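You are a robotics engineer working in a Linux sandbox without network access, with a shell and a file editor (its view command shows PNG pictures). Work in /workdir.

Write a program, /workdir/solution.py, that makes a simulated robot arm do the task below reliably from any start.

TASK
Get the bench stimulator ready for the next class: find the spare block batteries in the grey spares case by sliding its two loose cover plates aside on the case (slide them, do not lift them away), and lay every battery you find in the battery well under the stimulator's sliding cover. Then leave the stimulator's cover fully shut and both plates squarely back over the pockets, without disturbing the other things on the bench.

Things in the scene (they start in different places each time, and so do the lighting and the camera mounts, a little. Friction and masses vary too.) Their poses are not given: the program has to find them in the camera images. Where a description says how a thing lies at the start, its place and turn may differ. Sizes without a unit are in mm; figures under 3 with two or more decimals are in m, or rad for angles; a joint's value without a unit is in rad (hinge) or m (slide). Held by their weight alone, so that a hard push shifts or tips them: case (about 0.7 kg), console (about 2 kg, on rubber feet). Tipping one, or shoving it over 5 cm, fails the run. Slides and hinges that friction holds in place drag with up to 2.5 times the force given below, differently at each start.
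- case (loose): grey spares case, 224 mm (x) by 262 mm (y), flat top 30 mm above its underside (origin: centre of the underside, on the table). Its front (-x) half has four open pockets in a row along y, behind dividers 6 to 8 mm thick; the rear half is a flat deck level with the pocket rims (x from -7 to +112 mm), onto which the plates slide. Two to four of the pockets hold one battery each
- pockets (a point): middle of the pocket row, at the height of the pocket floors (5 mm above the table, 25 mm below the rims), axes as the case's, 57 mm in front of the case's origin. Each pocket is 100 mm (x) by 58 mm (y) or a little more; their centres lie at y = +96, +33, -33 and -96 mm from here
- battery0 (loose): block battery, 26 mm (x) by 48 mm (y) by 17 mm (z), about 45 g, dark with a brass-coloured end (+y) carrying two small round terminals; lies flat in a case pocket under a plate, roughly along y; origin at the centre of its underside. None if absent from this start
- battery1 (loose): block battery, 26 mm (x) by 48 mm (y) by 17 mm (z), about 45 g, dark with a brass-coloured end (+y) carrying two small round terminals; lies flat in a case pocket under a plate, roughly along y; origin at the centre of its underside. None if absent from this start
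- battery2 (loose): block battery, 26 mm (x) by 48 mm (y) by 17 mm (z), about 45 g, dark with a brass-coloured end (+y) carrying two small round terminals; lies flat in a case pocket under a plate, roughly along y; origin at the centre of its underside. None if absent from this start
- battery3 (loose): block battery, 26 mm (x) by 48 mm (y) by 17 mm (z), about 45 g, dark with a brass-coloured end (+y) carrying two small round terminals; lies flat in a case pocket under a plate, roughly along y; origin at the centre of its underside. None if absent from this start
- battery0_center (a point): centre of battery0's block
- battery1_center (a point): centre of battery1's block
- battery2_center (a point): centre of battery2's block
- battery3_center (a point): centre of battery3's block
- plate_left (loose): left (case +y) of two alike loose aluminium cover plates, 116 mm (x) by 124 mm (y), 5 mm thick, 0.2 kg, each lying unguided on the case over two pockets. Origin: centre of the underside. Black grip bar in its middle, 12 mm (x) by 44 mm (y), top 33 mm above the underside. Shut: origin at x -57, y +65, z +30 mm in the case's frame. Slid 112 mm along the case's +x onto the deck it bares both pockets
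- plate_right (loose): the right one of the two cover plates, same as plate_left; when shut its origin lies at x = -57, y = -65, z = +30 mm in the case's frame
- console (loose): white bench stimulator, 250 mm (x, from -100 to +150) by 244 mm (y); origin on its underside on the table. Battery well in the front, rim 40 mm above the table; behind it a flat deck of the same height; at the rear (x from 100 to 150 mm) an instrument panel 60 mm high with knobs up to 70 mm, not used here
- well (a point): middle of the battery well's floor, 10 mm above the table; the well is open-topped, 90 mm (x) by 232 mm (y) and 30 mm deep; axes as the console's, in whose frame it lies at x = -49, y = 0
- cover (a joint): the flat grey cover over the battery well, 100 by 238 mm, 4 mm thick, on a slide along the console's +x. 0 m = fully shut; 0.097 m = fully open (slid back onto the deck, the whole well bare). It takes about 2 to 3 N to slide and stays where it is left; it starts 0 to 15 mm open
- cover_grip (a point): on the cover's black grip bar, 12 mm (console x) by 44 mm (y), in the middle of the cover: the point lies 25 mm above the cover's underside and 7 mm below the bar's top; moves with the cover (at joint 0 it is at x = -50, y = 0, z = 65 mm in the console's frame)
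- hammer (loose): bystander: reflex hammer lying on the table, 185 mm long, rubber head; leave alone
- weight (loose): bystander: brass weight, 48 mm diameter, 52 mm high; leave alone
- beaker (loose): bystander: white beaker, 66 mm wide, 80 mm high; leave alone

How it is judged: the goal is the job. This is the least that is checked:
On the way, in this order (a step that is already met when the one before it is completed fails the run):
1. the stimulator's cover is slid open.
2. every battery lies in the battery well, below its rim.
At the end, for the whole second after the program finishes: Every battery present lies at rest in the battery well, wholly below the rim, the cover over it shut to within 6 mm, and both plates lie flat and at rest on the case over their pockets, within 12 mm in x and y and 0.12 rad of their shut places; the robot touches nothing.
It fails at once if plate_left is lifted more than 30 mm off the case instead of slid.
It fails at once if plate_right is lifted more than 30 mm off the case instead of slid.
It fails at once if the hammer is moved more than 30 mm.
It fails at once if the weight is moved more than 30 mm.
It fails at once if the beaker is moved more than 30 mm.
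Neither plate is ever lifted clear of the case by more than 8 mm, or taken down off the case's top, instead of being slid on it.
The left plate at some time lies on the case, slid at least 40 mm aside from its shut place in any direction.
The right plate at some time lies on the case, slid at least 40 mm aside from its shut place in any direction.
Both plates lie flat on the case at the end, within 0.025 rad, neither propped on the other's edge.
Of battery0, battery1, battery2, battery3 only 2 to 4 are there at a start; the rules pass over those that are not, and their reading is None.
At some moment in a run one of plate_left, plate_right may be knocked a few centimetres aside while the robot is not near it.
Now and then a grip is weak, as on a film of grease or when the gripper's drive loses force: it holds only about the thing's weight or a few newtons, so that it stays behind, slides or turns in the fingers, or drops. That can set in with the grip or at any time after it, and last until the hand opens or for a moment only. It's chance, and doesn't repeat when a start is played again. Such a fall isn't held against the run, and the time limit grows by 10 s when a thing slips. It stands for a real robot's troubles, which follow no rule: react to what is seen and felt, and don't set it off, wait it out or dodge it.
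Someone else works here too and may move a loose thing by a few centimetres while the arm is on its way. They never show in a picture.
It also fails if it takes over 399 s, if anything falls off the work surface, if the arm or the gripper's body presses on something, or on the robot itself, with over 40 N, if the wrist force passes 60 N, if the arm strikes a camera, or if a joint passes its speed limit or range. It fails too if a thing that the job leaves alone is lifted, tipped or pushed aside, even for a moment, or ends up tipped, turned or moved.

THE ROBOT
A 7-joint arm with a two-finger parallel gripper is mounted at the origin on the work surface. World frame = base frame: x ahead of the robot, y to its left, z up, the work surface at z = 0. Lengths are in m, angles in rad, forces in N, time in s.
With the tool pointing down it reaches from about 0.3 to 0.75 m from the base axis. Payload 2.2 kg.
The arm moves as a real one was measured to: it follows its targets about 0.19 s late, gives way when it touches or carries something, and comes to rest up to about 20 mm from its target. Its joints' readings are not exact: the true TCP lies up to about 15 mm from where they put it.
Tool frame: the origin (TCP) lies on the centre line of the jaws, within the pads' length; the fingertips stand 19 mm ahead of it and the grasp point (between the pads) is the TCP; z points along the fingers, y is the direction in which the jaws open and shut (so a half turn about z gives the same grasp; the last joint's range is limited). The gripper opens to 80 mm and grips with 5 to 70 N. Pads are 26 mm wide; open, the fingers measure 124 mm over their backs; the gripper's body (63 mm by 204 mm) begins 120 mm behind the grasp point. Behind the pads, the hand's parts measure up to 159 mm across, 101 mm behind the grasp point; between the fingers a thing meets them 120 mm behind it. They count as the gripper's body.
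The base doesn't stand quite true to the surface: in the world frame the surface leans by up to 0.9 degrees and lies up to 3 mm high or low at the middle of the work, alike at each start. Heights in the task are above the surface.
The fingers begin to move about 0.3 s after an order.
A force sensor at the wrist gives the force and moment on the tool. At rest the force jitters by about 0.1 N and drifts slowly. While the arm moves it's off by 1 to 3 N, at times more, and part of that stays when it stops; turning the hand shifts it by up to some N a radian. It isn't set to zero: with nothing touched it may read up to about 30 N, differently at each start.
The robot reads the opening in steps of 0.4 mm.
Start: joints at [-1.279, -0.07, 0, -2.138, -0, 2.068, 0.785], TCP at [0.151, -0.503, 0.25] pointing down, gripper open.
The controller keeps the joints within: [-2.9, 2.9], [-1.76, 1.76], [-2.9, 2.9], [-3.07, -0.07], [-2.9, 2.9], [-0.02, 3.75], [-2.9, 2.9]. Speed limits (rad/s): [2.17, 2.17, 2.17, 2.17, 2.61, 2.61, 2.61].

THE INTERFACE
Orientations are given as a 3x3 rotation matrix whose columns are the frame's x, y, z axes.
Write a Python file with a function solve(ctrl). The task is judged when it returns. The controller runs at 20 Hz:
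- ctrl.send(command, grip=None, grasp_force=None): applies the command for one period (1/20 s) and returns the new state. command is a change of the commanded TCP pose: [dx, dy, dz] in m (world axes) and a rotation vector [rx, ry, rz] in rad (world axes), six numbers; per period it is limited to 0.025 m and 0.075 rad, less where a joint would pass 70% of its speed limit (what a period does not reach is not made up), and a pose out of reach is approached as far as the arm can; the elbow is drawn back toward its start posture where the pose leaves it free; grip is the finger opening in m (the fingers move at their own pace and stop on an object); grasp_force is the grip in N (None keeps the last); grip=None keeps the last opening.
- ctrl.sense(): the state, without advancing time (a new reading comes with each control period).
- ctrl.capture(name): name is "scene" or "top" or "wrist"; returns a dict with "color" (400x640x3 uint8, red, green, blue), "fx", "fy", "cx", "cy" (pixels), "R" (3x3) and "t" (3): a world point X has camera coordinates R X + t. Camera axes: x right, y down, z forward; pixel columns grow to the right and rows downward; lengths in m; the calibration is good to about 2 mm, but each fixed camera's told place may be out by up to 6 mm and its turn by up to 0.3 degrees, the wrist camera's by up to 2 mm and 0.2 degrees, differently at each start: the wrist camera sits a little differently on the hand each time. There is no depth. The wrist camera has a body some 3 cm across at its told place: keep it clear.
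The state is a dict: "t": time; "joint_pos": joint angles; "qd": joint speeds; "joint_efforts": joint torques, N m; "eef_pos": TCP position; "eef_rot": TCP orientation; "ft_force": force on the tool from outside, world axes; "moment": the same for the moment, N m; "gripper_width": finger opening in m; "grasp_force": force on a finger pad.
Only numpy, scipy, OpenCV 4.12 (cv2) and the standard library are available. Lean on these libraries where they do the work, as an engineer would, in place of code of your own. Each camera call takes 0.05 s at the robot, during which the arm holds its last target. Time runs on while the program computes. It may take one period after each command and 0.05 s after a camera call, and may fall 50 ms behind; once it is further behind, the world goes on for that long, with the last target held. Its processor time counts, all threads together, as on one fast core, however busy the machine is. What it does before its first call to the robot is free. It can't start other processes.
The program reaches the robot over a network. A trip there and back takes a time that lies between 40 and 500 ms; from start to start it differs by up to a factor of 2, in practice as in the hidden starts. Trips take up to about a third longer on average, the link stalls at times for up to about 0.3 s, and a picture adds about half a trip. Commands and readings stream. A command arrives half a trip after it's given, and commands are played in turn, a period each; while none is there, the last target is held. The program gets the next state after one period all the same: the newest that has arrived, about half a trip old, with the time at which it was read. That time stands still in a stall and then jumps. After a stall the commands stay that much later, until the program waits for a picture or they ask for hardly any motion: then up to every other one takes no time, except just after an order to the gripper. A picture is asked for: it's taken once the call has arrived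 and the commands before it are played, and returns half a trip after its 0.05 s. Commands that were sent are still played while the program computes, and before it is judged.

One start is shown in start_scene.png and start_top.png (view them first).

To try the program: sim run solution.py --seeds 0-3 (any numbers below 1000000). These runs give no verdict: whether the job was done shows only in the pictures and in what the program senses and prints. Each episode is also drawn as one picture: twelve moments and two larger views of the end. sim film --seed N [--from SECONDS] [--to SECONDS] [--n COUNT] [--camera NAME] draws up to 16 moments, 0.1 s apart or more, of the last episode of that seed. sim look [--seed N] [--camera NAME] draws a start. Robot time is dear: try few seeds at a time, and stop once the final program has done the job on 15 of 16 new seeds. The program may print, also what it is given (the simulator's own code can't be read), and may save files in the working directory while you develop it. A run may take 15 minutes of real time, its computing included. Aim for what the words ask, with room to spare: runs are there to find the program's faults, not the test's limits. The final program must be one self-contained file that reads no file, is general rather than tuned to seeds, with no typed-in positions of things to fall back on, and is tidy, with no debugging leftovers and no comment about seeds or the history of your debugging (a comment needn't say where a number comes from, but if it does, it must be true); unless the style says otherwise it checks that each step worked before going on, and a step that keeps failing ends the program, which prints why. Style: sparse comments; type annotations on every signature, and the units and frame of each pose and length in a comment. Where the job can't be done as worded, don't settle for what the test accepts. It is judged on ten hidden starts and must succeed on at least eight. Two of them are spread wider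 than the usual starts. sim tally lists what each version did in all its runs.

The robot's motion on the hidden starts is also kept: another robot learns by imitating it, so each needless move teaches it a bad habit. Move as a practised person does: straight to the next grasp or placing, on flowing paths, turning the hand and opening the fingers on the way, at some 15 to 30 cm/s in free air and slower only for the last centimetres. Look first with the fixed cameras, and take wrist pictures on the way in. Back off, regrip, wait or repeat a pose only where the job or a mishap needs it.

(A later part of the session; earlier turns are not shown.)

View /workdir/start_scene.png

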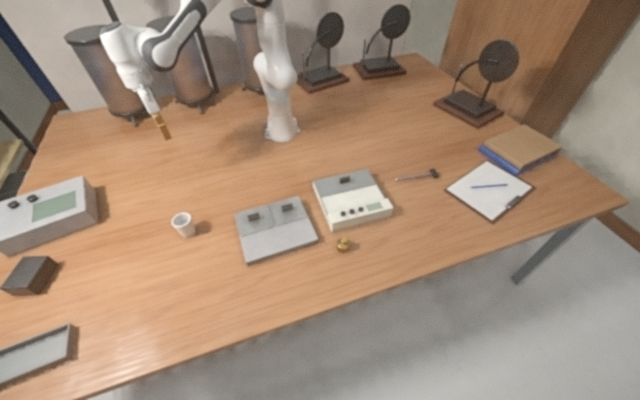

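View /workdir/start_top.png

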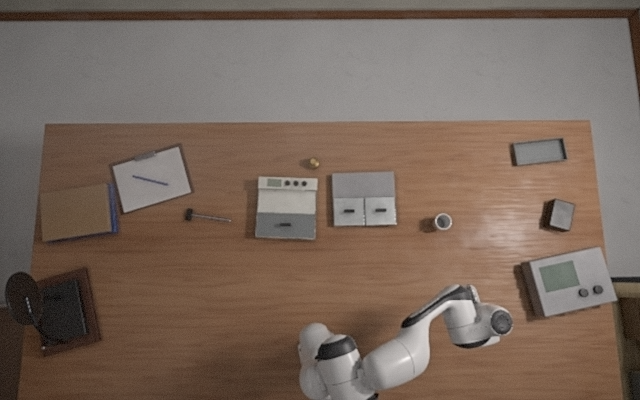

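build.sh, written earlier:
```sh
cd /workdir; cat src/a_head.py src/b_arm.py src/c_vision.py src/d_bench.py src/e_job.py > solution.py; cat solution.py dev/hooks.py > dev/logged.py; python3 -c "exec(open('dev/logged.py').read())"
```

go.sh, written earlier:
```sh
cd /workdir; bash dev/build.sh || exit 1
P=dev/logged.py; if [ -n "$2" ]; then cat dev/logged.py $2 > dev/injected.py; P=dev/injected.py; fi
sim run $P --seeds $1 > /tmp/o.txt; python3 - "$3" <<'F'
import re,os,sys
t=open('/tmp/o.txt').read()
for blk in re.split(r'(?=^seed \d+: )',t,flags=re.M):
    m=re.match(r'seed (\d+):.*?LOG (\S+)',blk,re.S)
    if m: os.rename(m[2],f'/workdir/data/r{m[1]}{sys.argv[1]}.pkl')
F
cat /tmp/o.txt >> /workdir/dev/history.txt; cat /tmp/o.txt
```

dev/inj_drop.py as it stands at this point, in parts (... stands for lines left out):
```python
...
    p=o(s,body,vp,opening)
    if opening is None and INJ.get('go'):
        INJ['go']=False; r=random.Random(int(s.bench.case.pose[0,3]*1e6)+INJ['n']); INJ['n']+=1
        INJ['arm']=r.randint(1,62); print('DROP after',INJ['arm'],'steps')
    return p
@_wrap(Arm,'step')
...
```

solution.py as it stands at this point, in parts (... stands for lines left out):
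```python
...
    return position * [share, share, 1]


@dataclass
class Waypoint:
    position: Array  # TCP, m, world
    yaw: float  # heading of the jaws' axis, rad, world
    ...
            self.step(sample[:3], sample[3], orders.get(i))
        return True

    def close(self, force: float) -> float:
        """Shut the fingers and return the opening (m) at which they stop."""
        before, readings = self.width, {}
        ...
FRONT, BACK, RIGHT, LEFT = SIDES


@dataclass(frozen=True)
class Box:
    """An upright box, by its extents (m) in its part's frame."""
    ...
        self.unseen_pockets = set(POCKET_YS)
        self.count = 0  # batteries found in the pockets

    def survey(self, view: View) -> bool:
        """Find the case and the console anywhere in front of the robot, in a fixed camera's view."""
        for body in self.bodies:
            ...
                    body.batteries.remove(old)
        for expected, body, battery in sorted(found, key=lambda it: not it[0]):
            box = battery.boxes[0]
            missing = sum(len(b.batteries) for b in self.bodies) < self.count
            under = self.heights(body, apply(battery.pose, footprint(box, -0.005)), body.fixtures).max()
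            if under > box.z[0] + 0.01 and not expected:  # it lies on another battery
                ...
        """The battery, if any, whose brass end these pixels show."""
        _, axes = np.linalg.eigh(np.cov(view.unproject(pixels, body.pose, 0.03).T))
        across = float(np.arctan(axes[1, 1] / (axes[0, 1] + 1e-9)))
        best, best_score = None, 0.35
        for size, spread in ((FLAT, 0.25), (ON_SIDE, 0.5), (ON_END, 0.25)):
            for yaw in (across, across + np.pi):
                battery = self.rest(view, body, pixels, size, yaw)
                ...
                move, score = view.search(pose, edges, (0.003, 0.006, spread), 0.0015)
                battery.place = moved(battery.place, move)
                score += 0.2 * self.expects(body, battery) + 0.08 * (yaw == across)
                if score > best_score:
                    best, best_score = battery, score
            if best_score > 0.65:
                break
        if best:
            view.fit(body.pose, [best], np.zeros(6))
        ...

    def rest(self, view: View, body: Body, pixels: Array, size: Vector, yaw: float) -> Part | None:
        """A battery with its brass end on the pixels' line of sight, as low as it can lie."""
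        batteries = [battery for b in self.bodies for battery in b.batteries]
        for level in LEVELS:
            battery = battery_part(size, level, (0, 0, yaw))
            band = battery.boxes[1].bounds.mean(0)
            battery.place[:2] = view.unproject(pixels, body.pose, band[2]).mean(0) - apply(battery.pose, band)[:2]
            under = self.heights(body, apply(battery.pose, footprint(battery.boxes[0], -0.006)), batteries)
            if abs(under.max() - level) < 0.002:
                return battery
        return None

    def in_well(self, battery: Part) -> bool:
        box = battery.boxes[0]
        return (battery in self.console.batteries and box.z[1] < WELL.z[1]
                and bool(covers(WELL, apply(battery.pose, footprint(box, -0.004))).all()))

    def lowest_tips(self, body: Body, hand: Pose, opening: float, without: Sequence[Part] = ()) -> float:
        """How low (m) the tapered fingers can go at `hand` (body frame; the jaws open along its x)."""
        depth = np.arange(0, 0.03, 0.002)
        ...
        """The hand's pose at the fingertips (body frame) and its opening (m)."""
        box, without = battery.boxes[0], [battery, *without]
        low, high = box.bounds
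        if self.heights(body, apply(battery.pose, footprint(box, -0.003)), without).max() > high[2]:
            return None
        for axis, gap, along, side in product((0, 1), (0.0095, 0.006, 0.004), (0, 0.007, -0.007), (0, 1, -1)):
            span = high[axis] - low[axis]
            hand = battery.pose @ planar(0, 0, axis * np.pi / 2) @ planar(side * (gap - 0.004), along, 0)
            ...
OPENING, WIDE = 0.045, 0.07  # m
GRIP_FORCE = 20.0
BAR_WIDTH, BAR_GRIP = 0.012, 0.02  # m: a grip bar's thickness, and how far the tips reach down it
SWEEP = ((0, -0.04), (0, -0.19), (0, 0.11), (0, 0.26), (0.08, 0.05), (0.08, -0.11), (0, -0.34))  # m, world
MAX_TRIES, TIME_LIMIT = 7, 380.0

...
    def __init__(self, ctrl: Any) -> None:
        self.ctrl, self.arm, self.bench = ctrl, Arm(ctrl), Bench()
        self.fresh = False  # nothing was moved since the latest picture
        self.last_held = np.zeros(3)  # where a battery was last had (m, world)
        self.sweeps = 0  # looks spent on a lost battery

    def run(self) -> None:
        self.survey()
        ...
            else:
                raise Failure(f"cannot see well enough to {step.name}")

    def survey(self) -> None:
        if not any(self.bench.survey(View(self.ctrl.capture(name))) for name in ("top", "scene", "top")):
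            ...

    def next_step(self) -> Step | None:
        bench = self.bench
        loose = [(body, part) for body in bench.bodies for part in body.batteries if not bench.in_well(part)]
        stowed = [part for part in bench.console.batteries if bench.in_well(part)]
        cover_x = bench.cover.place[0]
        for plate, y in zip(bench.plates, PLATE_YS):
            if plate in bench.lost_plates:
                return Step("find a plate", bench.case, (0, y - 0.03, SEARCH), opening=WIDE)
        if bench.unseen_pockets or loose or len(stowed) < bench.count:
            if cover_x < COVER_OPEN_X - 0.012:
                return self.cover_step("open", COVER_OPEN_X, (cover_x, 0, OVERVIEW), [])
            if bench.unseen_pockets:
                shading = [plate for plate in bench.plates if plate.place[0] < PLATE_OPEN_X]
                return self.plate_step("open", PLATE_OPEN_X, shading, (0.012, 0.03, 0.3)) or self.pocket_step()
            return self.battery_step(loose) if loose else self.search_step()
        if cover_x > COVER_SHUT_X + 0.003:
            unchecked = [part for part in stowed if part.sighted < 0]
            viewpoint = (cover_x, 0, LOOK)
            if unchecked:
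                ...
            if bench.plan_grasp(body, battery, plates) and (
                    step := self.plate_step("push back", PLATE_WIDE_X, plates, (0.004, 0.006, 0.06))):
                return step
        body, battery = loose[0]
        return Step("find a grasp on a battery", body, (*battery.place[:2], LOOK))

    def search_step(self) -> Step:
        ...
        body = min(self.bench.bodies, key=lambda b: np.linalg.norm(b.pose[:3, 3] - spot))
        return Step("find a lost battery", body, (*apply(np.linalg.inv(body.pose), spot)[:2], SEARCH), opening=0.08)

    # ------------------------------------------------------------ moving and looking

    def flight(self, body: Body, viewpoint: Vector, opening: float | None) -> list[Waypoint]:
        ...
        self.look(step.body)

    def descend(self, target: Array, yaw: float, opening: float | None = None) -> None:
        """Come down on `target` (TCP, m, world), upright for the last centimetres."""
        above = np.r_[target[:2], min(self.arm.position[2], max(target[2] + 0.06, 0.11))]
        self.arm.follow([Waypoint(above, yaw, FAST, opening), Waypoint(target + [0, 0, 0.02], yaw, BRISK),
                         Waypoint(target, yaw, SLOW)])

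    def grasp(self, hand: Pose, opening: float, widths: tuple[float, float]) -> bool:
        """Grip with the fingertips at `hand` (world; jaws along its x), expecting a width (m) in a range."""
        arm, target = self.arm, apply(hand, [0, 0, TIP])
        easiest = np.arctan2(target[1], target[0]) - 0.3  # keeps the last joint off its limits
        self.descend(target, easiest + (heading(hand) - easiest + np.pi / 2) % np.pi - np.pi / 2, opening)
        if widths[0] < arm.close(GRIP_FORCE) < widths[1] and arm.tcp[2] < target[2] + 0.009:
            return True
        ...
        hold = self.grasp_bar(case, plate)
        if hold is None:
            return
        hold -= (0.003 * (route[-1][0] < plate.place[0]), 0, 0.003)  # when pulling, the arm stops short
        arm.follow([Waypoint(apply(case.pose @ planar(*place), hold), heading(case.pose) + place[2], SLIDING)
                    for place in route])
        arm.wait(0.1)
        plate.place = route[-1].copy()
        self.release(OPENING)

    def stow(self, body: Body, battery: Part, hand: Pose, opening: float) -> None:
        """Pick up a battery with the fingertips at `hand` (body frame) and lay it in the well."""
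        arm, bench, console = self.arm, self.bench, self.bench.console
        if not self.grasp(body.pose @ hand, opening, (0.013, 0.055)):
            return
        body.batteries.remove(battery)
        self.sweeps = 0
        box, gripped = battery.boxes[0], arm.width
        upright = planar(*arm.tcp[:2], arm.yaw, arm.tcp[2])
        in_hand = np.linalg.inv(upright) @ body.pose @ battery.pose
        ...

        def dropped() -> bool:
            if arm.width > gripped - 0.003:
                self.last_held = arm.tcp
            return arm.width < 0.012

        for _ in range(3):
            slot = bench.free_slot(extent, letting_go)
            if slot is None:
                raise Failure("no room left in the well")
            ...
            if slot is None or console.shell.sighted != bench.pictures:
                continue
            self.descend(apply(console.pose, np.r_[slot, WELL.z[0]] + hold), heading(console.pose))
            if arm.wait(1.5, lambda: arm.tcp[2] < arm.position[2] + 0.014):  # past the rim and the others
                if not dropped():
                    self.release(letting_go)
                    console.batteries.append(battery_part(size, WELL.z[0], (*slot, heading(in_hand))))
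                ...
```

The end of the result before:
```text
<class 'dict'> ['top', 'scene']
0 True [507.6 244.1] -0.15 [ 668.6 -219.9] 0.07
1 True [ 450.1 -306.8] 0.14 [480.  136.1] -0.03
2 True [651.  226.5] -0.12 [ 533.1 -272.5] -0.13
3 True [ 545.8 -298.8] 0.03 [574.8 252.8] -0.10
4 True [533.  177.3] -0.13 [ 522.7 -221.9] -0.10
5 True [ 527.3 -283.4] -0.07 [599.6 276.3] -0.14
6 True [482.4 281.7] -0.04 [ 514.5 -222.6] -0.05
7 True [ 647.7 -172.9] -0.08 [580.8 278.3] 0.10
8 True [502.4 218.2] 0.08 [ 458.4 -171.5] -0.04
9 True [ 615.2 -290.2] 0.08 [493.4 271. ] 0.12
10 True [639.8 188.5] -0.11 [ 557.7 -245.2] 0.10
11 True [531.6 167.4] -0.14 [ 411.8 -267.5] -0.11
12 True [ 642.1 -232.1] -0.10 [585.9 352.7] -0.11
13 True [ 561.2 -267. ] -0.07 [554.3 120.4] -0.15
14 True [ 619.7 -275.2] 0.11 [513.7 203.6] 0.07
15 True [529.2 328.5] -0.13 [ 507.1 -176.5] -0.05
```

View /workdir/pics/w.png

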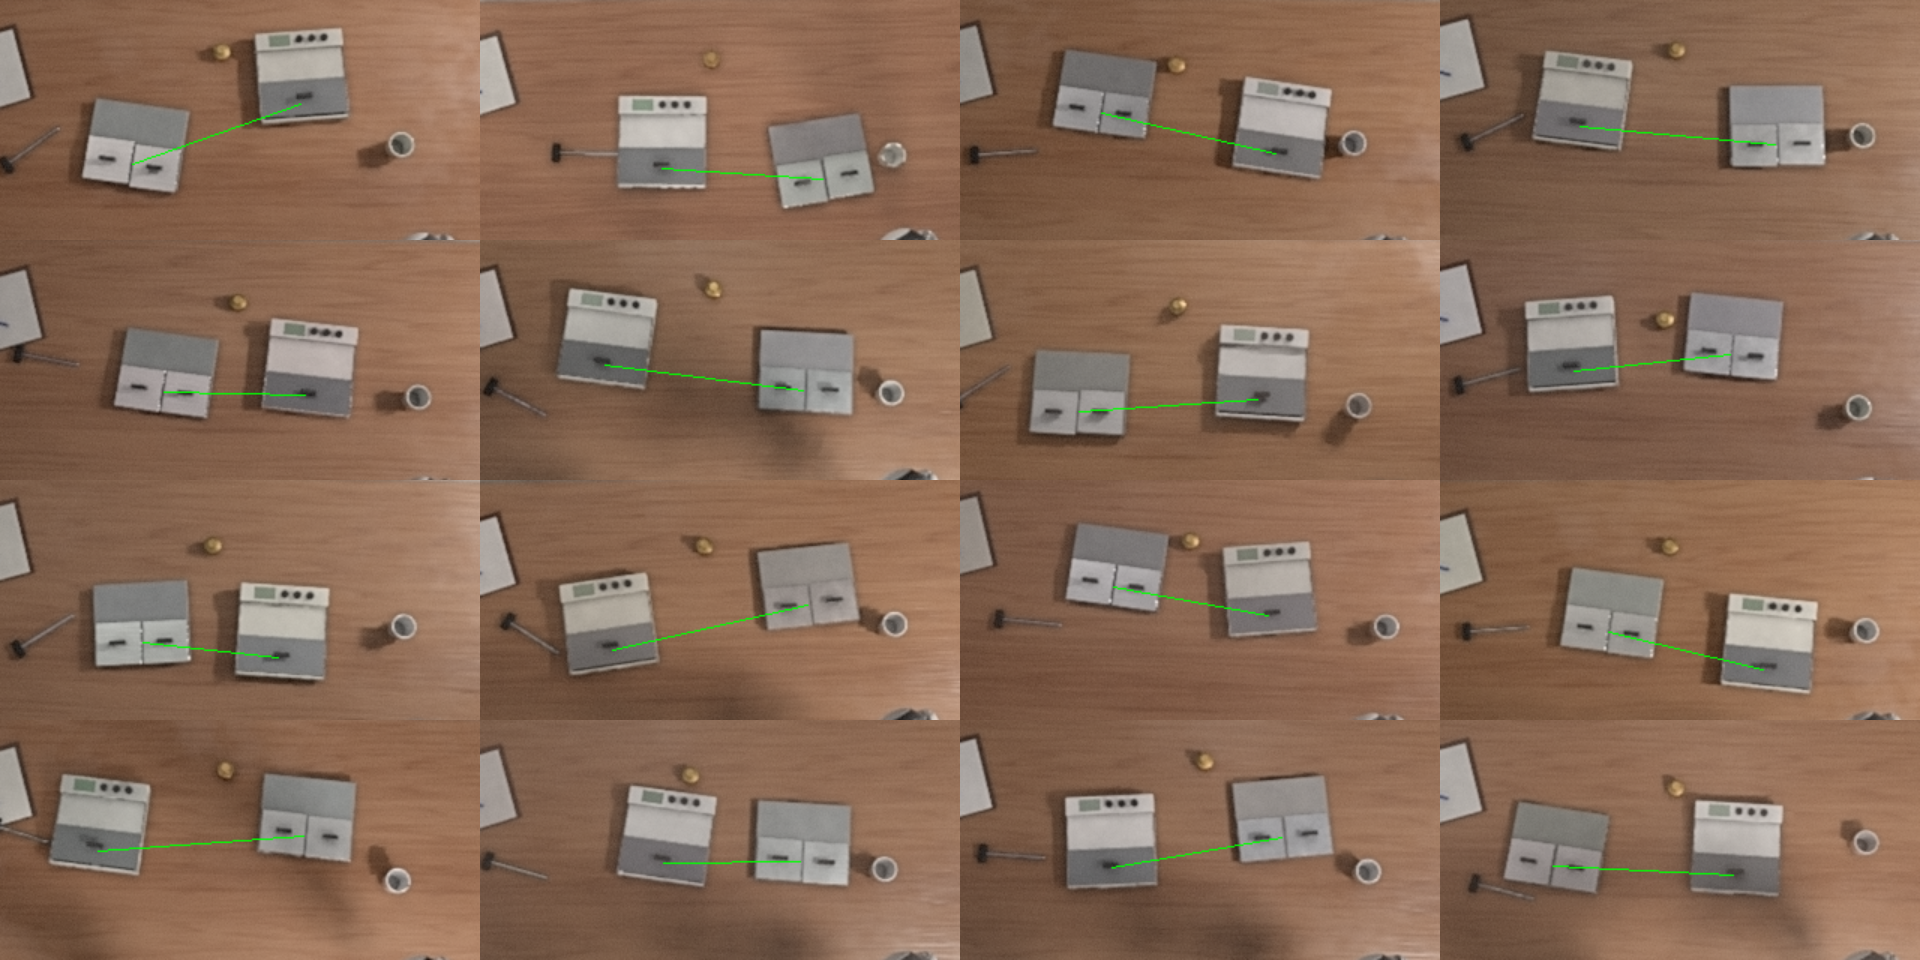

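```bash
cd /workdir && export OMP_NUM_THREADS=1 && python3 - <<'E'
exec(open('dev/ed.py').read())
sub(B,'''        best, best_score = None, 0.35
''','''        best, best_rank = None, 0.0
''')
sub(B,'''                if score > best_score:
                    best, best_score = battery, score
            if best_score > 0.65:
''','''                rank = score - 0.3 * (self.crowding(body, battery, -0.003, self.batteries) > 0)
                if score > 0.35 and rank > best_rank:
                    best, best_rank = battery, rank
            if best_rank > 0.65:
''')
sub(B,'''        batteries = [battery for b in self.bodies for battery in b.batteries]
''','')
sub(B,"-0.006)), batteries)","-0.006)), self.batteries)")
sub(B,'''    def survey(self''','''    @property
    def batteries(self) -> list[Part]:
        return self.case.batteries + self.console.batteries

    def survey(self''')
sub(B,"missing = sum(len(b.batteries) for b in self.bodies) < self.count","missing = len(self.batteries) < self.count")
between(B,"    def in_well(","    def lowest_tips(",'''    def crowding(self, body: Body, battery: Part, margin: float, without: Sequence[Part],
                 shift: Vector = (0, 0, 0)) -> float:
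        """The share of a battery's base, widened by `margin` and moved by `shift` (m), that other things take."""
        box = battery.boxes[0]
        points = apply(battery.pose, footprint(box, margin) + shift)
        return float(np.mean(self.heights(body, points, without) > box.z[0] + 0.006))

    def in_well(self, battery: Part) -> bool:
        """Whether it lies on the well's floor; one that touches something and matches badly may be propped up."""
        low, high = battery.boxes[0].z
        return (battery in self.console.batteries and low == WELL.z[0] and high < WELL.z[1]
                and self.crowding(self.console, battery, -0.004 if battery.match > 0.8 else 0.001, [battery]) == 0)

    def way_out(self, body: Body, battery: Part) -> Array:
        """The shift (m, the battery's frame) that gives it the most room."""
        shifts = [far * np.array([np.sin(angle), np.cos(angle), 0])
                  for far, angle in product((0.032, 0.02, 0.01), np.arange(8) * np.pi / 4)]
        return min(shifts, key=lambda shift: sum(self.crowding(body, battery, margin, [battery], shift)
                                                 for margin in (0, 0.008, 0.016)))

''')
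sub(B,'''        if self.heights(body, apply(battery.pose, footprint(box, -0.003)), without).max() > high[2]:
            return None
''','''        covered = self.heights(body, apply(battery.pose, footprint(box, -0.003)), without).max() > high[2]
        if covered or battery_size(battery) == ON_END:
            return None
''')
sub(J,'''        self.last_held = np.zeros(3)  # where a battery was last had (m, world)
        self.sweeps = 0  # looks spent on a lost battery
''','''        self.to_search: list[Array] = []  # where to look from for a lost battery (m, world)
''')
between(J,"        loose = [(body, part) for","            if cover_x < COVER_OPEN_X",'''        loose = [(body, part) for body in bench.bodies for part in body.batteries if not bench.in_well(part)]
        missing = len(bench.batteries) < bench.count
        cover_x = bench.cover.place[0]
        for plate, y in zip(bench.plates, PLATE_YS):
            if plate in bench.lost_plates:
                return Step("find a plate on the case", bench.case, (0, y - 0.03, SEARCH), opening=WIDE)
        if bench.unseen_pockets or loose or missing:
''')
sub(J,"return self.battery_step(loose) if loose else self.search_step()","return self.search_step() if missing and (self.to_search or not loose) else self.battery_step(loose)")
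sub(J,"[part for part in stowed if part.sighted < 0]","[part for part in bench.batteries if part.sighted < 0]")
between(J,"        body, battery = loose[0]\n","    # ------------------------------------------------------------ moving",'''        body, battery = max(loose, key=lambda it: it[1].boxes[0].z[1])
        return Step("make room round a battery", body, (*battery.place[:2], LOOK), [battery],
                    partial(self.drag, body, battery))

    def search_step(self) -> Step:
        if not self.to_search:
            raise Failure("a battery is lost")
        spot = self.to_search.pop(0)
        body = min(self.bench.bodies, key=lambda b: np.linalg.norm(b.pose[:3, 3] - spot))
        return Step("find a lost battery", body, (*apply(np.linalg.inv(body.pose), spot)[:2], SEARCH), opening=0.08)

    def plan_search(self, spot: Array) -> None:
        """Should a battery be missed, look round `spot` (m, world), then over the pockets and the well."""
        case, console = self.bench.bodies
        self.to_search = [*(spot + [x, y, 0] for x, y in SWEEP),
                          *apply(case.pose, grid([POCKET_X], (-0.1, 0.02))),
                          *apply(console.pose, grid([SLOTS[0][0]], (-0.1, 0.02)))]

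''')
sub(J,"SWEEP = ((0, -0.04), (0, -0.19), (0, 0.11), (0, 0.26), (0.08, 0.05), (0.08, -0.11), (0, -0.34))  # m, world",
"SWEEP = ((0, -0.04), (0, -0.18), (0.07, -0.1), (0.07, 0.04), (-0.03, 0.1))  # m, world, from where a thing fell")
sub(J,'''        """Come down on `target` (TCP, m, world), upright for the last centimetres."""
''','''        """Come down on `target` (TCP, m, world), upright for the last centimetres."""
''')
sub(J,'''        arm, target = self.arm, apply(hand, [0, 0, TIP])
        easiest = np.arctan2(target[1], target[0]) - 0.3  # keeps the last joint off its limits
        self.descend(target, easiest + (heading(hand) - easiest + np.pi / 2) % np.pi - np.pi / 2, opening)
''','''        arm, target = self.arm, apply(hand, [0, 0, TIP])
        self.descend(target, jaw_heading(hand), opening)
''')
sub(J,'''@dataclass
class Step:''','''def jaw_heading(hand: Pose) -> float:
    """The heading (rad) along the x axis of `hand` (world) that keeps the last joint off its limits."""
    easiest = np.arctan2(hand[1, 3], hand[0, 3]) - 0.3
    return easiest + (heading(hand) - easiest + np.pi / 2) % np.pi - np.pi / 2


@dataclass
class Step:''')
sub(J,'''        hold -= (0.003 * (route[-1][0] < plate.place[0]), 0, 0.003)  # when pulling, the arm stops short
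''','''        hold[2] -= 0.003
''')
sub(J,'''        arm.wait(0.1)
        plate.place''','''        if route[-1][0] == PLATE_SHUT_X:
            arm.home_in()
        arm.wait(0.1)
        plate.place''')
sub(J,'''    def stow(self''','''    def drag(self, body: Body, battery: Part) -> None:
        """Draw a battery into the clear, or lay it down, with the shut fingertips pressed on its top."""
        arm, shift, pose = self.arm, self.bench.way_out(body, battery), body.pose @ battery.pose
        start = np.array([0, 0, battery.boxes[0].z[1] + TIP - 0.008]) + 0.15 * shift
        self.descend(apply(pose, start), jaw_heading(pose), 0.0)
        arm.follow([Waypoint(apply(pose, start + 1.15 * shift), arm.yaw, SLOW)])
        self.plan_search(arm.position)
        battery.place = moved(battery.place, shift)

    def stow(self''')
sub(J,'''        if not self.grasp(body.pose @ hand, opening, (0.013, 0.055)):
            return
        body.batteries.remove(battery)
        self.sweeps = 0
''','''        self.plan_search(body.where(battery))
        if not self.grasp(body.pose @ hand, opening, (0.013, 0.055)):
            return
        body.batteries.remove(battery)
''')
sub(J,"                self.last_held = arm.tcp\n","                self.plan_search(arm.tcp)\n")
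sub(J,"        for _ in range(3):\n            slot","        for last_try in (False, False, True):\n            slot")
sub(J,'''            if arm.wait(1.5, lambda: arm.tcp[2] < arm.position[2] + 0.014):  # past the rim and the others
''','''            if arm.wait(1.5, lambda: arm.tcp[2] < arm.position[2] + 0.014) or last_try:  # past rim and others
''')
sub(A,'''    def close(self''','''    def home_in(self) -> None:
        """Make up the level distance by which the arm stops short of its target."""
        self.wait(1.5, lambda: (np.linalg.norm((self.position - self.tcp)[:2]) < 0.015
                                and np.abs(self.state["qd"]).max() < 0.04))
        miss = (self.position - self.tcp) * [1, 1, 0]
        if 0.003 < np.linalg.norm(miss) < 0.015:
            self.follow([Waypoint(self.position + 0.8 * miss, self.yaw, SLOW)], blend=0.15)

    def close(self''')
E
bash dev/build.sh && python3 dev/rp.py 13d:6,7,8,9,10,12 && sed -i 's/r.randint(1,62)/r.choice((r.randint(1,14),r.randint(1,14),r.randint(24,50)))/' dev/inj_drop.py && cat >> dev/hooks.py <<'E'
_wrap(Job,'drag')(_mark('drag'))
E
bash dev/go.sh 15-17 dev/inj_drop.py d
```

```text
13d 6 0.14 console [531.5  88.7   3.1][   9.6    0.7 -153.2]1.00 [47.  0.  0.]0.00? | [-84.8  83.1   3. ]1.00@10-36
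13d 7 0.13 console [531.7  88.9   3.1][   9.6    0.7 -153.2]0.93 [47.  0.  0.]0.00? | [-49.  28.   0.]0.00?@10-27 [-84.9  83.   -1.2]1.00@10-36
13d 8 0.13 console [532.1  89.5   3.1][   9.6    0.7 -153.2]0.91 [47.  0.  0.]0.00? | [-49.  28.   0.]0.00?@10-27 [-84.8  82.7  -4.7]1.00@10-36
13d 9 0.12 console [532.3  89.3   3.1][   9.6    0.7 -153. ]0.98 [47.2  0.   0. ]1.00 | [-84.8  83.    2.6]1.00@10-36 [-49.5  26.4  -0. ]1.00@10-27
13d 10 0.12 console [531.7  89.    3.1][   9.6    0.7 -152.8]0.98 [47.2  0.   0. ]0.00? | [-84.9  83.1 -12.5]1.00@10-36 [-49.7  26.3  -7.4]1.00@10-27
13d 12 0.11 console [532.6  89.2   3.1][   9.6    0.7 -152.8]0.98 [47.1  0.   0. ]0.93 | [-84.9  83.2  -7.5]1.00@10-36 [-49.7  26.5  -7.2]1.00@10-27
seed 15: ran (56.73 s, 1.71 s of it while the program computed)
  peaks (forces smoothed over 0.04 s; joint_speed as a share of its limit): {'wrist_N': 21.12, 'joint_speed': 0.35}; upsets: ['plate_right knocked at 37.0 s']
  printed:
      3.3 look0 console [ 507.8 -181.2    0.3][  9.5   0.3 -35.7]0.92 [-43.6   0.    0. ]0.85 | 
    5.2 grasp err[ 0.6 -1.   0.9] w10.3 F[-1.6 -2.   3.6] True
    7.0 release err[-3.3 -1.1  0.3] w10.3 F[-7.8 -2.   5.8] 
      9.8 look1 case [529.6 322.    4.7][   9.7    0.6 -139. ]1.00 [-57.  65.   0.]0.00? [-52.9 -64.2  -4.5]0.92 | 
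    11.8 grasp err[1.6 0.3 1. ] w10.3 F[-2.8 -2.9  6.7] True
    13.4 release err[ 0.2 -0.4  3.3] w10.3 F[-3.3 -2.5  5.1] 
      15.0 look2 case [530.  322.5   4.7][   9.7    0.6 -139. ]0.80 [-53.1  68.1   1.5]0.88 [ 49. -65.   0.]0.92? | [ -52.3  -33.7 -105.4]0.96@5-22 [ -51.9  -96.9 -132.2]0.89@5-22 
    16.9 grasp err[ 1.5  1.4 -0.1] w10.6 F[-2.9 -2.7  4.9] True
    18.5 release err[ 0.4 -0.8  3.2] w10.3 F[-2.9 -2.6  5.6] 
      19.9 look3 case [529.9 321.5   4.7][   9.7    0.6 -139. ]0.77 [46.4 61.9 -2.6]0.99 [ 44.9 -63.3  -0.8]0.91 | [ -53.2  -35.1 -140. ]0.92@5-22 [ -52.6  -98.7 -135.4]0.94@5-22 [-63.3  95.4 -91.1]0.83@5-22 [-48.4  32.8 133.5]0.96@5-22 
    22.0 grasp err[0.6 1.1 0.3] w24.1 F[-2.5 -2.1  4.8] True
    DROP after 37 steps
      25.0 look4 console [ 507.4 -187.2    0.3][  9.5   0.3 -47. ]0.57 [47.  0.  0.]0.85? | [-92.7 172.6 -35.3]0.95@0-26 
      26.0 look5 console [ 507.4 -187.2    0.3][  9.5   0.3 -47. ]0.27? [47.  0.  0.]0.85? | [-94.7 173.4 -38.8]0.85@0-26 
    27.9 grasp err[-1.8  0.5  2.8] w15.2 F[-2.6 -2.   4.8] True
      29.5 look6 console [ 508.2 -187.     0.4][  9.5   0.3 -47. ]0.67 [47.  0.  0.]0.85? | 
    31.1 release err[-2.2  0.5  1.1] w15.2 F[-2.5 -2.2  4.6] 
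      33.4 look7 case [529.6 322.    4.8][   9.7    0.6 -139. ]1.00 [46.4 61.9 -2.6]0.99? [ 46.7 -64.5  -4.7]0.82 | [-48.4  32.8 133.5]0.96?@5-22 [ -51.3  -31.8 -107. ]1.00@5-22 [ -51.3  -95.2 -176.6]1.00@5-22 
    35.3 grasp err[-0.3 -0.8  1.2] w24.1 F[-2.7 -2.5  5.9] True
    DROP after 50 steps
      38.0 look8 console [ 507.9 -185.7    0.4][  9.5   0.3 -46.4]0.79 [48.1  0.   0. ]0.94 | [-47.6  81.8   8.4]0.71@10-27 
    39.6 release err[-0.4  0.5  3.3] w0.4 F[-2.1 -2.2  4.6] 
      42.4 look9 case [529.6 322.2   4.8][   9.7    0.6 -139.2]0.81 [47.2 63.2  4.6]0.97 [ 46.7 -64.5  -4.7]0.82? | [-48.6  35.5 106.8]1.00@5-22 [-51.4 -33.8 -89.8]1.00@5-22 LOST
      43.6 look10 case [529.9 321.4   4.8][   9.7    0.6 -139.2]0.57 [47.2 63.2  4.6]0.97? [ 46.7 -64.5  -4.7]0.82? | [-47.5  34.   90. ]0.92@5-22 [ -50.1  -34.4 -107.6]0.96@5-22 LOST
      44.7 look11 case [529.7 320.7   4.9][   9.7    0.6 -139.3]0.78 [47.2 63.2  4.6]0.97? [ 46.7 -64.5  -4.7]0.82? | [-47.5  34.   90. ]0.92?@5-22 [-50.5 -34.7 -98.1]1.00@5-22 LOST
      45.7 look12 case [529.2 321.4   4.9][   9.7    0.6 -139.4]1.00 [47.2 63.2  4.6]0.97? [ 46.7 -64.5  -4.7]0.82? | [-47.5  34.   90. ]0.92?@5-22 [-51.3 -32.2 -93.8]1.00@5-22 LOST
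      46.7 look13 case [530.  320.4   4.9][   9.7    0.6 -139.4]1.00 [47.2 63.2  4.6]0.97? [ 46.7 -64.5  -4.7]0.82? | [-47.5  34.   90. ]0.92?@5-22 [-50.8 -34.6 -92.3]1.00@5-22 LOST
      47.5 look14 case [529.9 319.8   5. ][   9.7    0.6 -139.3]1.00 [47.2 63.2  4.6]0.97? [ 46.7 -64.5  -4.7]0.82? | [-47.5  34.   90. ]0.92?@5-22 [-50.6 -33.3 -93.2]1.00@5-22 LOST
      48.5 look15 case [529.4 320.9   5. ][   9.7    0.6 -139.4]1.00 [47.2 63.2  4.6]0.97? [ 46.7 -64.5  -4.7]0.82? | [-47.5  34.   90. ]0.92?@5-22 [ -51.4  -31.9 -106.4]1.00@5-22 LOST
      49.4 look16 case [529.6 319.8   5. ][   9.7    0.6 -139.4]1.00 [47.2 63.2  4.6]0.97? [ 46.7 -64.5  -4.7]0.82? | [-47.5  34.   90. ]0.92?@5-22 [ -50.6  -33.7 -102.4]1.00@5-22 LOST
      50.4 look17 case [530.1 319.8   5. ][   9.7    0.6 -139.4]1.00 [47.2 63.2  4.6]0.97? [ 46.7 -64.5  -4.7]0.82? | [-47.5  34.   90. ]0.92?@5-22 [-50.7 -33.9 -88.9]1.00@5-22 LOST
      51.3 look18 case [529.5 320.8   5.1][   9.7    0.6 -139.6]0.99 [47.2 63.2  4.6]0.97? [ 46.7 -64.5  -4.7]0.82? | [-47.5  34.   90. ]0.92?@5-22 [-51.3 -31.3 -86.4]1.00@5-22 LOST
      52.3 look19 case [529.7 319.8   5.1][   9.7    0.6 -139.6]1.00 [47.2 63.2  4.6]0.97? [ 46.7 -64.5  -4.7]0.82? | [-47.5  34.   90. ]0.92?@5-22 [-50.5 -33.6 -96.3]1.00@5-22 LOST
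      53.2 look20 case [529.8 319.6   5.1][   9.7    0.6 -139.5]1.00 [47.2 63.2  4.6]0.97? [ 46.7 -64.5  -4.7]0.82? | [-47.5  34.   90. ]0.92?@5-22 [ -50.7  -33.2 -106.5]0.96@5-22 LOST
      54.3 look21 case [529.7 320.5   5.1][   9.7    0.6 -139.6]0.96 [47.2 63.2  4.6]0.97? [ 46.7 -64.5  -4.7]0.82? | [-47.5  34.   90. ]0.92?@5-22 [-51.1 -32.3 -87.4]1.00@5-22 LOST
      55.2 look22 case [529.9 319.9   5.2][   9.7    0.6 -139.6]0.99 [47.2 63.2  4.6]0.97? [ 46.7 -64.5  -4.7]0.82? | [-47.5  34.   90. ]0.92?@5-22 [-50.5 -33.6 -90.2]1.00@5-22 LOST
    Stopped: cannot see well enough to find a plate on the case
    LOG /workdir/data/run_8004_1799222254.pkl
seed 16: ran (116.19 s, 0.53 s of it while the program computed)
  peaks (forces smoothed over 0.04 s; joint_speed as a share of its limit): {'wrist_N': 10.78, 'joint_speed': 0.4}; upsets: ['console was moved 20 mm at 2.8 s']
  printed:
      3.6 look0 console [478.2 133.3   3.3][  9.5  -0.3 102.3]1.00 [-48.7   0.    0. ]0.85 | 
    5.6 grasp err[ 0.5 -0.5  2. ] w10.3 F[ 4.5 -1.3  8.1] True
    7.3 release err[-3.9 -0.4  0.3] w10.3 F[ 0.  -2.2  7.9] 
      9.7 look1 case [ 513.  -289.1   -1.3][  9.7   0.2 -50. ]1.00 [-54.4  63.6  -7.3]0.98 [-54.8 -65.5  -8.6]1.00 | 
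    11.7 grasp err[-0.1  0.1  1.1] w10.3 F[ 5.7 -0.9  6.3] True
    13.2 release err[-1.3  0.3  3.2] w10.3 F[ 5.1 -0.7  7.2] 
      14.9 look2 case [ 512.9 -289.5   -1.3][  9.7   0.2 -49.7]0.72 [49. 65.  0.]0.98? [-55.1 -65.2   7.9]0.98 | 
    16.8 grasp err[-0.4 -0.3 -0. ] w11.0 F[ 4.8 -1.   5.5] True
    18.4 release err[-0.9  0.8  3.2] w10.3 F[ 5.  -0.7  7.3] 
      19.9 look3 case [ 511.7 -290.    -1.2][  9.7   0.2 -49.6]0.83 [48.6 65.4 -1. ]1.00 [ 49. -65.   0.]0.98? | [-64.2  95.3 188.3]1.00@5-22 [-59.3 -33.1  77.8]1.00@5-22 [-55.4 -96.9  77.2]1.00@5-22 
    22.0 grasp err[-2.1 -0.3  0.5] w24.1 F[ 5.4 -1.   6.3] True
    DROP after 42 steps
      25.1 look4 console [478.1 133.1   3.3][  9.5  -0.3 102.2]0.96 [47.  0.  0.]0.85? | 
      27.9 look5 console [478.5 133.5   3.4][  9.5  -0.4 102.4]0.99 [49.  0.  0.]0.93 | [-79.   56.5 -73.3]0.96@10-27 
      29.7 look6 case [ 511.9 -290.8   -1.1][  9.7   0.2 -49.5]0.80 [48.6 65.4 -1. ]1.00? [ 49. -65.   0.]0.98? | [-55.4 -96.9  77.2]1.00?@5-22 [-63.5  97.  181.2]1.00@5-22 
    31.6 grasp err[-2.5  1.3  1. ] w24.4 F[ 5.5 -0.8  6.4] True
      33.7 look7 console [478.1 133.3   3.4][  9.5  -0.4 102.4]1.00 [48.6  0.   0. ]0.98 | [-78.6  56.5 -51.9]0.96@10-27 
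    35.3 release err[-1.9 -1.   1. ] w24.1 F[ 5.3 -1.   5.6] 
      38.3 look8 case [ 511.9 -291.    -1. ][  9.7   0.1 -49.4]1.00 [48.6 65.4 -1. ]1.00? [ 49.6 -62.7   1.4]1.00 | [-55.  -95.2  67.6]1.00@5-22 
    40.2 grasp err[-1.4  1.2  0.2] w24.1 F[ 5.4 -0.5  8.3] True
    DROP after 6 steps
      43.2 look9 case [ 511.9 -291.    -1. ][  9.7   0.1 -49.4]1.00 [48.6 65.4 -1. ]1.00? [ 49.5 -62.4  -0.8]1.00 | [-67.3 -97.3 100.9]1.00@5-22 
    45.5 grasp err[-1.1 -0.1  0.1] w24.4 F[ 5.2 -0.8  6.2] True
      48.4 look10 console [478.3 133.1   3.4][  9.5  -0.4 102.5]1.00 [48.4  0.   0. ]1.00 | [-78.6  56.5 -51.9]0.96?@10-27 [-51.6 -29.2   0.2]1.00@10-27 
    50.0 release err[-2.5 -1.2  0.8] w23.4 F[ 5.3 -0.8  5.5] 
      51.2 look11 console [478.6 133.4   3.4][  9.5  -0.4 102.7]1.00 [48.3  0.   0. ]1.00 | [-78.6  56.5 -51.9]0.96?@10-27 [-51.6 -29.1   3.5]1.00@10-27 [-52.  -84.7  -8.4]1.00@10-27 
    53.5 grasp err[-1.4 -1.1  0.8] w10.3 F[ 4.9 -0.5  5. ] True
    55.4 release err[ 2.6  0.5 -0.1] w10.3 F[11.1  0.5  0.3] 
      56.5 look12 console [478.6 133.6   3.4][  9.5  -0.3 102.5]0.59 [-52.3   0.    0. ]0.93 | [-78.6  56.5 -51.9]0.96?@10-27 [-51.6 -29.1   3.5]1.00?@10-27 [-52.  -84.7  -8.4]1.00?@10-27 
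    58.5 grasp err[0.5 0.  2.3] w9.9 F[ 4.5 -1.4  8.5] True
    60.2 release err[-7.6 -0.8  0.3] w10.3 F[-1.4 -1.2  8. ] 
      61.3 look13 console [478.6 133.5   3.4][  9.5  -0.3 102.2]0.47 [46.1  0.   0. ]0.82 | [-52.  -84.7  -8.4]1.00?@10-27 [-74.9  56.5 -71.8]0.65@10-36 [-55.  -29.2   8.2]1.00@10-27 
    63.2 grasp err[-1.3  0.1  0.4] w10.3 F[ 2.1 -2.4  6. ] True
    65.0 release err[ 1.3  0.1 -0.1] w10.3 F[ 9.8 -0.5  0.8] 
      66.2 look14 console [478.6 133.7   3.5][  9.5  -0.3 102.1]0.59 [-53.2   0.    0. ]0.84 | [-52.  -84.7  -8.4]1.00?@10-27 [-74.9  56.5 -71.8]0.65?@10-36 [-55.  -29.2   8.2]1.00?@10-27 
    68.1 grasp err[ 0.4 -0.4  2.4] w9.9 F[ 3.4 -0.9  9.6] True
    69.9 release err[-8.9 -0.8  0.4] w10.3 F[-2.1 -1.8  8.7] 
      71.0 look15 console [478.6 133.5   3.5][  9.5  -0.3 101.8]0.46 [42.2  0.   0. ]0.93 | [-52.  -84.7  -8.4]1.00?@10-27 [-78.   56.4 112.4]0.96@10-27 [-56.5 -29.4 -23.5]1.00@10-27 
    72.9 grasp err[ 1.1 -0.4  1. ] w11.0 F[ 1.2 -1.9  6.5] True
    74.7 release err[ 0.5  0.1 -0. ] w10.3 F[ 9.5 -0.8  0.6] 
      75.8 look16 console [472.2 133.    3.5][  9.5  -0.4 101.3]1.00 [-47.6   0.    0. ]0.91 | [-52.  -84.7  -8.4]1.00?@10-27 [-78.   56.4 112.4]0.96?@10-27 [-56.5 -29.4 -23.5]1.00?@10-27 
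    77.8 grasp err[ 0.3 -0.2  2.1] w11.0 F[ 3.  -1.   8.9] True
    79.5 release err[-3.8 -0.3  0.3] w10.3 F[ 0.5 -1.1  7.4] 
      80.5 look17 console [472.3 133.    3.6][  9.5  -0.4 101.1]1.00 [49.9  0.   0. ]0.75 | [-52.  -84.7  -8.4]1.00?@10-27 [-72.7  56.1 -62.9]0.88@10-27 [-51.2 -29.2 -25. ]1.00@10-27 
    82.5 grasp err[-1.3  0.   2.1] w10.3 F[ 2.2 -2.1 14.6] True
    84.3 release err[3.  0.3 0.4] w9.9 F[10.1 -0.4  0.1] 
      85.5 look18 console [469.1 132.7   3.4][  9.5  -0.3 101.3]1.00 [-48.7   0.    0. ]0.86 | [-52.  -84.7  -8.4]1.00?@10-27 [-72.7  56.1 -62.9]0.88?@10-27 [-51.2 -29.2 -25. ]1.00?@10-27 
    87.4 grasp err[0.3 0.2 2.1] w11.0 F[ 4.5 -0.2  8.3] True
    89.2 release err[-4.3 -0.4  0.3] w10.3 F[ 0.2 -1.4  7.6] 
      90.3 look19 console [468.7 132.7   3.5][  9.5  -0.3 101. ]1.00 [49.9  0.   0. ]0.75 | [-52.  -84.7  -8.4]1.00?@10-27 [-72.4  56.2 -55.2]0.92@10-27 [-50.9 -29.3   7.9]1.00@10-27 
    92.2 grasp err[-1.3  0.4  0.8] w10.3 F[ 1.8 -1.7  6.7] True
    94.0 release err[ 2.5  0.3 -0. ] w10.3 F[10.4 -0.6 -0.1] 
      95.1 look20 console [468.7 132.8   3.5][  9.5  -0.3 100.7]0.59 [-52.2   0.    0. ]0.86 | [-52.  -84.7  -8.4]1.00?@10-27 [-72.4  56.2 -55.2]0.92?@10-27 [-50.9 -29.3   7.9]1.00?@10-27 
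    97.0 grasp err[0.3 0.1 2.3] w10.3 F[ 3.8 -0.7  9. ] True
    98.9 release err[-7.8 -0.7  0.4] w10.3 F[-1.7 -2.   7.5] 
      100.1 look21 console [468.7 132.7   3.5][  9.5  -0.3 100.5]0.47 [45.9  0.   0. ]0.81 | [-52.  -84.7  -8.4]1.00?@10-27 [-75.9  56.2  -6.8]0.92@10-27 [-54.5 -29.3 -24.1]0.94@10-27 
    102.0 grasp err[-1.3  0.3  0.2] w10.3 F[ 1.9 -2.1  9.4] True
    103.8 release err[1.  0.1 0.1] w10.3 F[ 9.3 -0.6  0.7] 
      105.0 look22 console [462.6 132.3   3.5][ 9.5 -0.3 99.9]1.00 [-47.4   0.    0. ]0.84 | [-52.  -84.7  -8.4]1.00?@10-27 [-75.9  56.2  -6.8]0.92?@10-27 [-54.5 -29.3 -24.1]0.94?@10-27 
    106.9 grasp err[ 0.3 -0.2  2.2] w10.3 F[ 3.5 -1.   9.2] True
    108.6 release err[-3.7 -0.3  0.4] w10.3 F[ 0.1 -1.   7.3] 
      109.7 look23 console [462.9 132.3   3.6][ 9.5 -0.3 99.7]1.00 [47.5  0.   0. ]0.95 | [-52.  -84.7  -8.4]1.00?@10-27 [-72.2  56.1 -47.9]0.88@10-27 [ -53.   -29.3 -150.5]0.94@10-27 
    111.7 grasp err[ 1.  -0.1  1.3] w10.3 F[ 3.1 -1.3 10.8] True
    113.5 release err[2.5 0.3 0.2] w10.3 F[10.6 -0.3 -0.4] 
      114.7 look24 console [462.9 132.5   3.6][ 9.5 -0.3 99.5]0.59 [-52.1   0.    0. ]0.89 | [-52.  -84.7  -8.4]1.00?@10-27 [-72.2  56.1 -47.9]0.88?@10-27 [ -53.   -29.3 -150.5]0.94?@10-27 
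    Stopped: this keeps failing: open the cover
    LOG /workdir/data/run_8006_1799222341.pkl
seed 17: ran (138.76 s, 1.27 s of it while the program computed)
  peaks (forces smoothed over 0.04 s; joint_speed as a share of its limit): {'wrist_N': 13.92, 'joint_speed': 0.4}; upsets: ['plate_right knocked at 40.1 s']
  printed:
      3.9 look0 console [ 422.1 -282.3    0.5][ 9.5 -0.1 29.3]1.00 [-44.6   0.    0. ]0.91 | 
    5.9 grasp err[-0.2 -0.5  1.1] w10.3 F[12.2  1.7 -4.7] True
    7.8 release err[-4.3 -0.   0.2] w10.3 F[ 7.5  2.1 -3.3] 
      10.1 look1 case [563.7  78.3   2.3][  9.7   0.3 -44.5]0.97 [-60.5  60.4  -5.6]1.00 [-53.4 -63.6   3.1]0.98 | 
    12.2 grasp err[ 0.6 -0.6  1. ] w11.0 F[12.9  1.2 -3.9] True
    13.8 release err[-2.1 -0.3  3.2] w10.3 F[12.3  1.6 -3.1] 
      15.7 look2 case [563.7  79.4   2.3][  9.7   0.3 -44.5]0.98 [-60.3  64.4 -12.4]0.99 [ 49. -65.   0.]0.98? | 
    17.7 grasp err[ 1.  -0.1  1.6] w10.3 F[12.2  1.8 -4.1] True
    19.4 release err[-2.   0.1  3.3] w10.3 F[12.   1.4 -2.8] 
      21.0 look3 case [563.5  79.7   2.3][  9.7   0.3 -44.5]0.92 [48.7 64.8 -0.9]0.97 [ 48.7 -67.2  -6.7]1.00 | [ -55.8   94.4 -123.6]0.96@5-22 [-57.8  33.1 184.7]0.96@5-22 
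    23.2 grasp err[-0.1  0.5  1.3] w24.1 F[12.7  1.5 -4. ] True
    DROP after 1 steps
      25.9 look4 case [562.9  79.9   2.3][  9.7   0.2 -44.8]0.96 [48.9 65.7 -3.2]1.00 [ 48.7 -67.2  -6.7]1.00? | [-57.8  32.5 251.6]0.96@5-22 [ -56.3   92.8 -111.1]0.96@5-22 
    28.3 grasp err[-0.6  0.2  1.1] w24.4 F[12.7  1.4 -4.1] True
      31.0 look5 console [ 422.5 -281.3    0.5][ 9.5 -0.1 29.1]0.94 [47.  0.  0.]0.91? | 
    32.8 release err[-3.   2.2  1.2] w24.4 F[12.9  1.5 -4.5] 
      35.6 look6 case [562.9  79.9   2.4][  9.7   0.2 -44.9]0.88 [48.8 65.4 -3.7]0.99 [ 48.7 -67.2  -6.7]1.00? | [ -56.3   93.  -119.2]1.00@5-22 
    37.6 grasp err[-0.5 -0.7  0.8] w24.4 F[12.7  1.6 -3.5] True
    DROP after 6 steps
      40.8 look7 case [562.2  79.8   2.5][  9.7   0.2 -45.2]1.00 [49.6 65.7 -2.6]0.99 [ 48.7 -67.2  -6.7]1.00? | [-30.2  90.8 -44. ]0.92@5-22 
    42.9 drag err[17.6 14.2  8.5] w0.4 F[11.3  1.2  0.8] 
      44.4 look8 case [562.4  79.9   2.5][  9.7   0.2 -45.2]1.00 [49.4 65.4 -0.6]1.00 [ 48.7 -67.2  -6.7]1.00? | [-32.1  90.   -5.4]0.88@5-22 
    46.5 drag err[28.2 23.8  8.5] w0.4 F[14.   4.1  0.1] 
      48.1 look9 case [559.8  74.3   2.5][9.7 0.  9. ]0.98 [49.1 65.3 -5.4]1.00 [ 48.7 -67.2  -6.7]1.00? | [-36.7  90.  -13.9]0.96@5-22 
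    49.9 drag err[  2.  -10.8   8.1] w0.4 F[11.5  1.1  1.4] 
      51.4 look10 case [559.8  74.3   2.5][9.7 0.  9. ]0.94 [49.1 65.3 -5.4]1.00? [ 48.7 -67.2  -6.7]1.00? | [-34.5 101.5 -12.3]1.00@5-22 
    53.4 drag err[  1.7 -30.1   8.1] w0.4 F[12.5 -1.6 -0.7] 
      54.8 look11 case [555.2 100.4   2.8][  9.7   0.2 -37.3]0.82 [49.1 65.3 -5.4]1.00? [ 48.7 -67.2  -6.7]1.00? | [-32.1 100.2  -6.3]0.92@5-22 
    56.9 drag err[27.9 24.   8.5] w0.4 F[12.8  2.3 -0.6] 
      58.5 look12 case [555.4  99.    2.9][  9.7   0.2 -37.2]0.98 [49.5 65.  -6. ]0.98 [ 48.7 -67.2  -6.7]1.00? | [-44.9  89.5   1. ]0.83@5-22 
    60.6 grasp err[ 0.  -0.3  1.1] w23.7 F[12.8  1.3 -4.1] True
      63.6 look13 console [ 422.9 -282.1    0.5][ 9.5 -0.1 28.8]1.00 [47.1  0.   0. ]0.97 | [-51.8  88.4 -55.4]1.00@10-27 
    65.4 release err[-2.8  2.4  0.7] w23.7 F[12.9  1.5 -4.6] 
      67.0 look14 console [ 422.8 -282.1    0.5][ 9.5 -0.1 28.8]1.00 [47.5  0.   0. ]0.88 | [-51.7  88.5 -55.1]1.00@10-27 [-51.4  31.4  -1.2]1.00@10-27 
    69.2 grasp err[-1.4  1.9  0.2] w10.3 F[11.5 -0.4 -4.8] True
    71.2 release err[ 2.8 -0.5 -0.2] w10.3 F[18.9  1.8 -9.1] 
      72.6 look15 console [ 420.  -282.3    0.3][ 9.5 -0.1 29. ]1.00 [-49.9   0.    0. ]0.91 | [-51.7  88.5 -55.1]1.00?@10-27 [-51.4  31.4  -1.2]1.00?@10-27 
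    74.7 grasp err[ 0.  -0.1  1.4] w9.9 F[12.9  1.9 -4.7] True
    76.5 release err[-5.   0.1  0.2] w10.3 F[ 7.3  1.8 -2.8] 
      77.9 look16 console [ 419.7 -282.3    0.3][ 9.5 -0.1 29.2]1.00 [49.1  0.   0. ]0.89 | [-51.   88.6 -66. ]0.92@10-27 [-50.8  31.6  12.5]0.83@10-27 
    79.9 grasp err[-1.4 -0.4 -0.1] w10.3 F[11.7  6.9  3.9] True
    81.8 release err[ 3.3 -0.2  0.3] w10.3 F[18.8  1.9 -8.3] 
      83.2 look17 console [ 417.3 -282.5    0.2][ 9.4 -0.  29.6]1.00 [-49.8   0.    0. ]0.89 | [-51.   88.6 -66. ]0.92?@10-27 [-50.8  31.6  12.5]0.83?@10-27 
    85.3 grasp err[-0.  -0.6  2.1] w9.9 F[12.6  1.9 -3.8] True
    87.3 release err[-5.   0.1  0.2] w10.3 F[ 7.3  2.3 -3.1] 
      88.7 look18 console [ 417.1 -282.6    0.2][ 9.4 -0.  29.8]1.00 [49.2  0.   0. ]0.89 | [-50.6  88.6 -59.7]0.92@10-27 [-50.1  31.6 -25. ]0.92@10-27 
    90.8 grasp err[-1.5 -0.3 -0.2] w10.3 F[10.6  6.3  1.5] True
    92.8 release err[ 3.2 -0.1  0.2] w10.3 F[18.9  1.7 -8.4] 
      94.3 look19 console [ 414.7 -283.1    0.1][ 9.4  0.  30.3]1.00 [-49.9   0.    0. ]0.86 | [-50.6  88.6 -59.7]0.92?@10-27 [-50.1  31.6 -25. ]0.92?@10-27 
    96.4 grasp err[ 0.1 -0.1  1.6] w10.3 F[12.2  0.7 -4.3] True
    98.3 release err[-5.   0.   0.2] w10.3 F[ 7.   2.  -3.1] 
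      99.6 look20 console [ 414.4 -283.     0.1][ 9.4 -0.  30.6]1.00 [48.6  0.   0. ]0.89 | [-50.3  88.9 -58.2]0.96@10-27 [-49.7  31.6  10.9]0.92@10-27 
    101.7 grasp err[-0.8 -0.   0.1] w10.3 F[ 8.5  2.2 -1.9] True
    103.7 release err[ 3.1 -0.4  0. ] w10.3 F[18.9  1.6 -8.6] 
      105.1 look21 console [ 412.1 -283.3   -0. ][ 9.4  0.  30.9]1.00 [-50.   0.   0.]0.91 | [-50.3  88.9 -58.2]0.96?@10-27 [-49.7  31.6  10.9]0.92?@10-27 
    107.1 grasp err[-0.1 -0.1  1.5] w10.3 F[12.8  2.2 -5. ] True
    109.0 release err[-5.2  0.2  0.1] w10.3 F[ 7.   1.9 -3.2] 
      110.2 look22 console [ 411.6 -283.4    0. ][ 9.4  0.  31.2]1.00 [49.2  0.   0. ]0.89 | [-49.7  88.7 -59.2]0.92@10-27 [-49.4  31.7   0.3]0.88@10-27 
    112.3 grasp err[-1.3 -0.2 -0. ] w10.3 F[ 9.   4.3 -2.1] True
    114.3 release err[ 3.  -0.3  0. ] w10.3 F[19.   1.6 -8.7] 
      115.7 look23 console [ 409.3 -283.6   -0.1][ 9.4  0.1 31.6]1.00 [-50.   0.   0.]0.91 | [-49.7  88.7 -59.2]0.92?@10-27 [-49.4  31.7   0.3]0.88?@10-27 
    117.8 grasp err[-0.1 -0.1  1.5] w10.3 F[13.   2.2 -5. ] True
    119.6 release err[-5.2  0.2  0.1] w10.3 F[ 7.   2.3 -3.1] 
      121.1 look24 console [ 408.8 -283.7   -0. ][ 9.4  0.1 32. ]1.00 [49.  0.  0.]0.89 | [-49.3  89.  -66.2]0.96@10-27 [-49.2  32.  -37.9]0.88@10-27 
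    123.2 grasp err[-1.4 -0.3 -0.2] w10.3 F[12.   7.5  4.2] True
    125.1 release err[ 3.1 -0.2  0.3] w10.3 F[18.8  1.8 -8.2] 
      126.5 look25 console [ 406.5 -284.    -0.1][ 9.4  0.1 32.3]1.00 [-50.   0.   0.]0.91 | [-49.3  89.  -66.2]0.96?@10-27 [-49.2  32.  -37.9]0.88?@10-27 
    128.6 grasp err[-0.1  0.   1.5] w10.3 F[12.   1.  -5.2] True
    130.5 release err[-5.2  0.1  0.1] w10.3 F[ 7.1  2.2 -3.1] 
      131.8 look26 console [ 406.  -284.1   -0.1][ 9.4  0.1 32.7]1.00 [49.1  0.   0. ]0.89 | [-48.8  89.1 -65.2]0.96@10-27 [-48.7  31.9  36.5]0.92@10-27 
    133.8 grasp err[-1.2 -0.2 -0. ] w10.3 F[ 8.5  2.7 -1.8] True
    135.8 release err[ 3.1 -0.3 -0. ] w10.3 F[18.8  1.6 -8.6] 
      137.2 look27 console [ 403.7 -284.3   -0.2][ 9.3  0.1 33.1]1.00 [-50.   0.   0.]0.91 | [-48.8  89.1 -65.2]0.96?@10-27 [-48.7  31.9  36.5]0.92?@10-27 
    Stopped: this keeps failing: open the cover
    LOG /workdir/data/run_8003_1799222371.pkl
seed 15 drawn, picture: /workdir/pics/film_44_15.png
seed 16 drawn, picture: /workdir/pics/film_44_16.png
seed 17 drawn, picture: /workdir/pics/film_44_17.png
3 run
```

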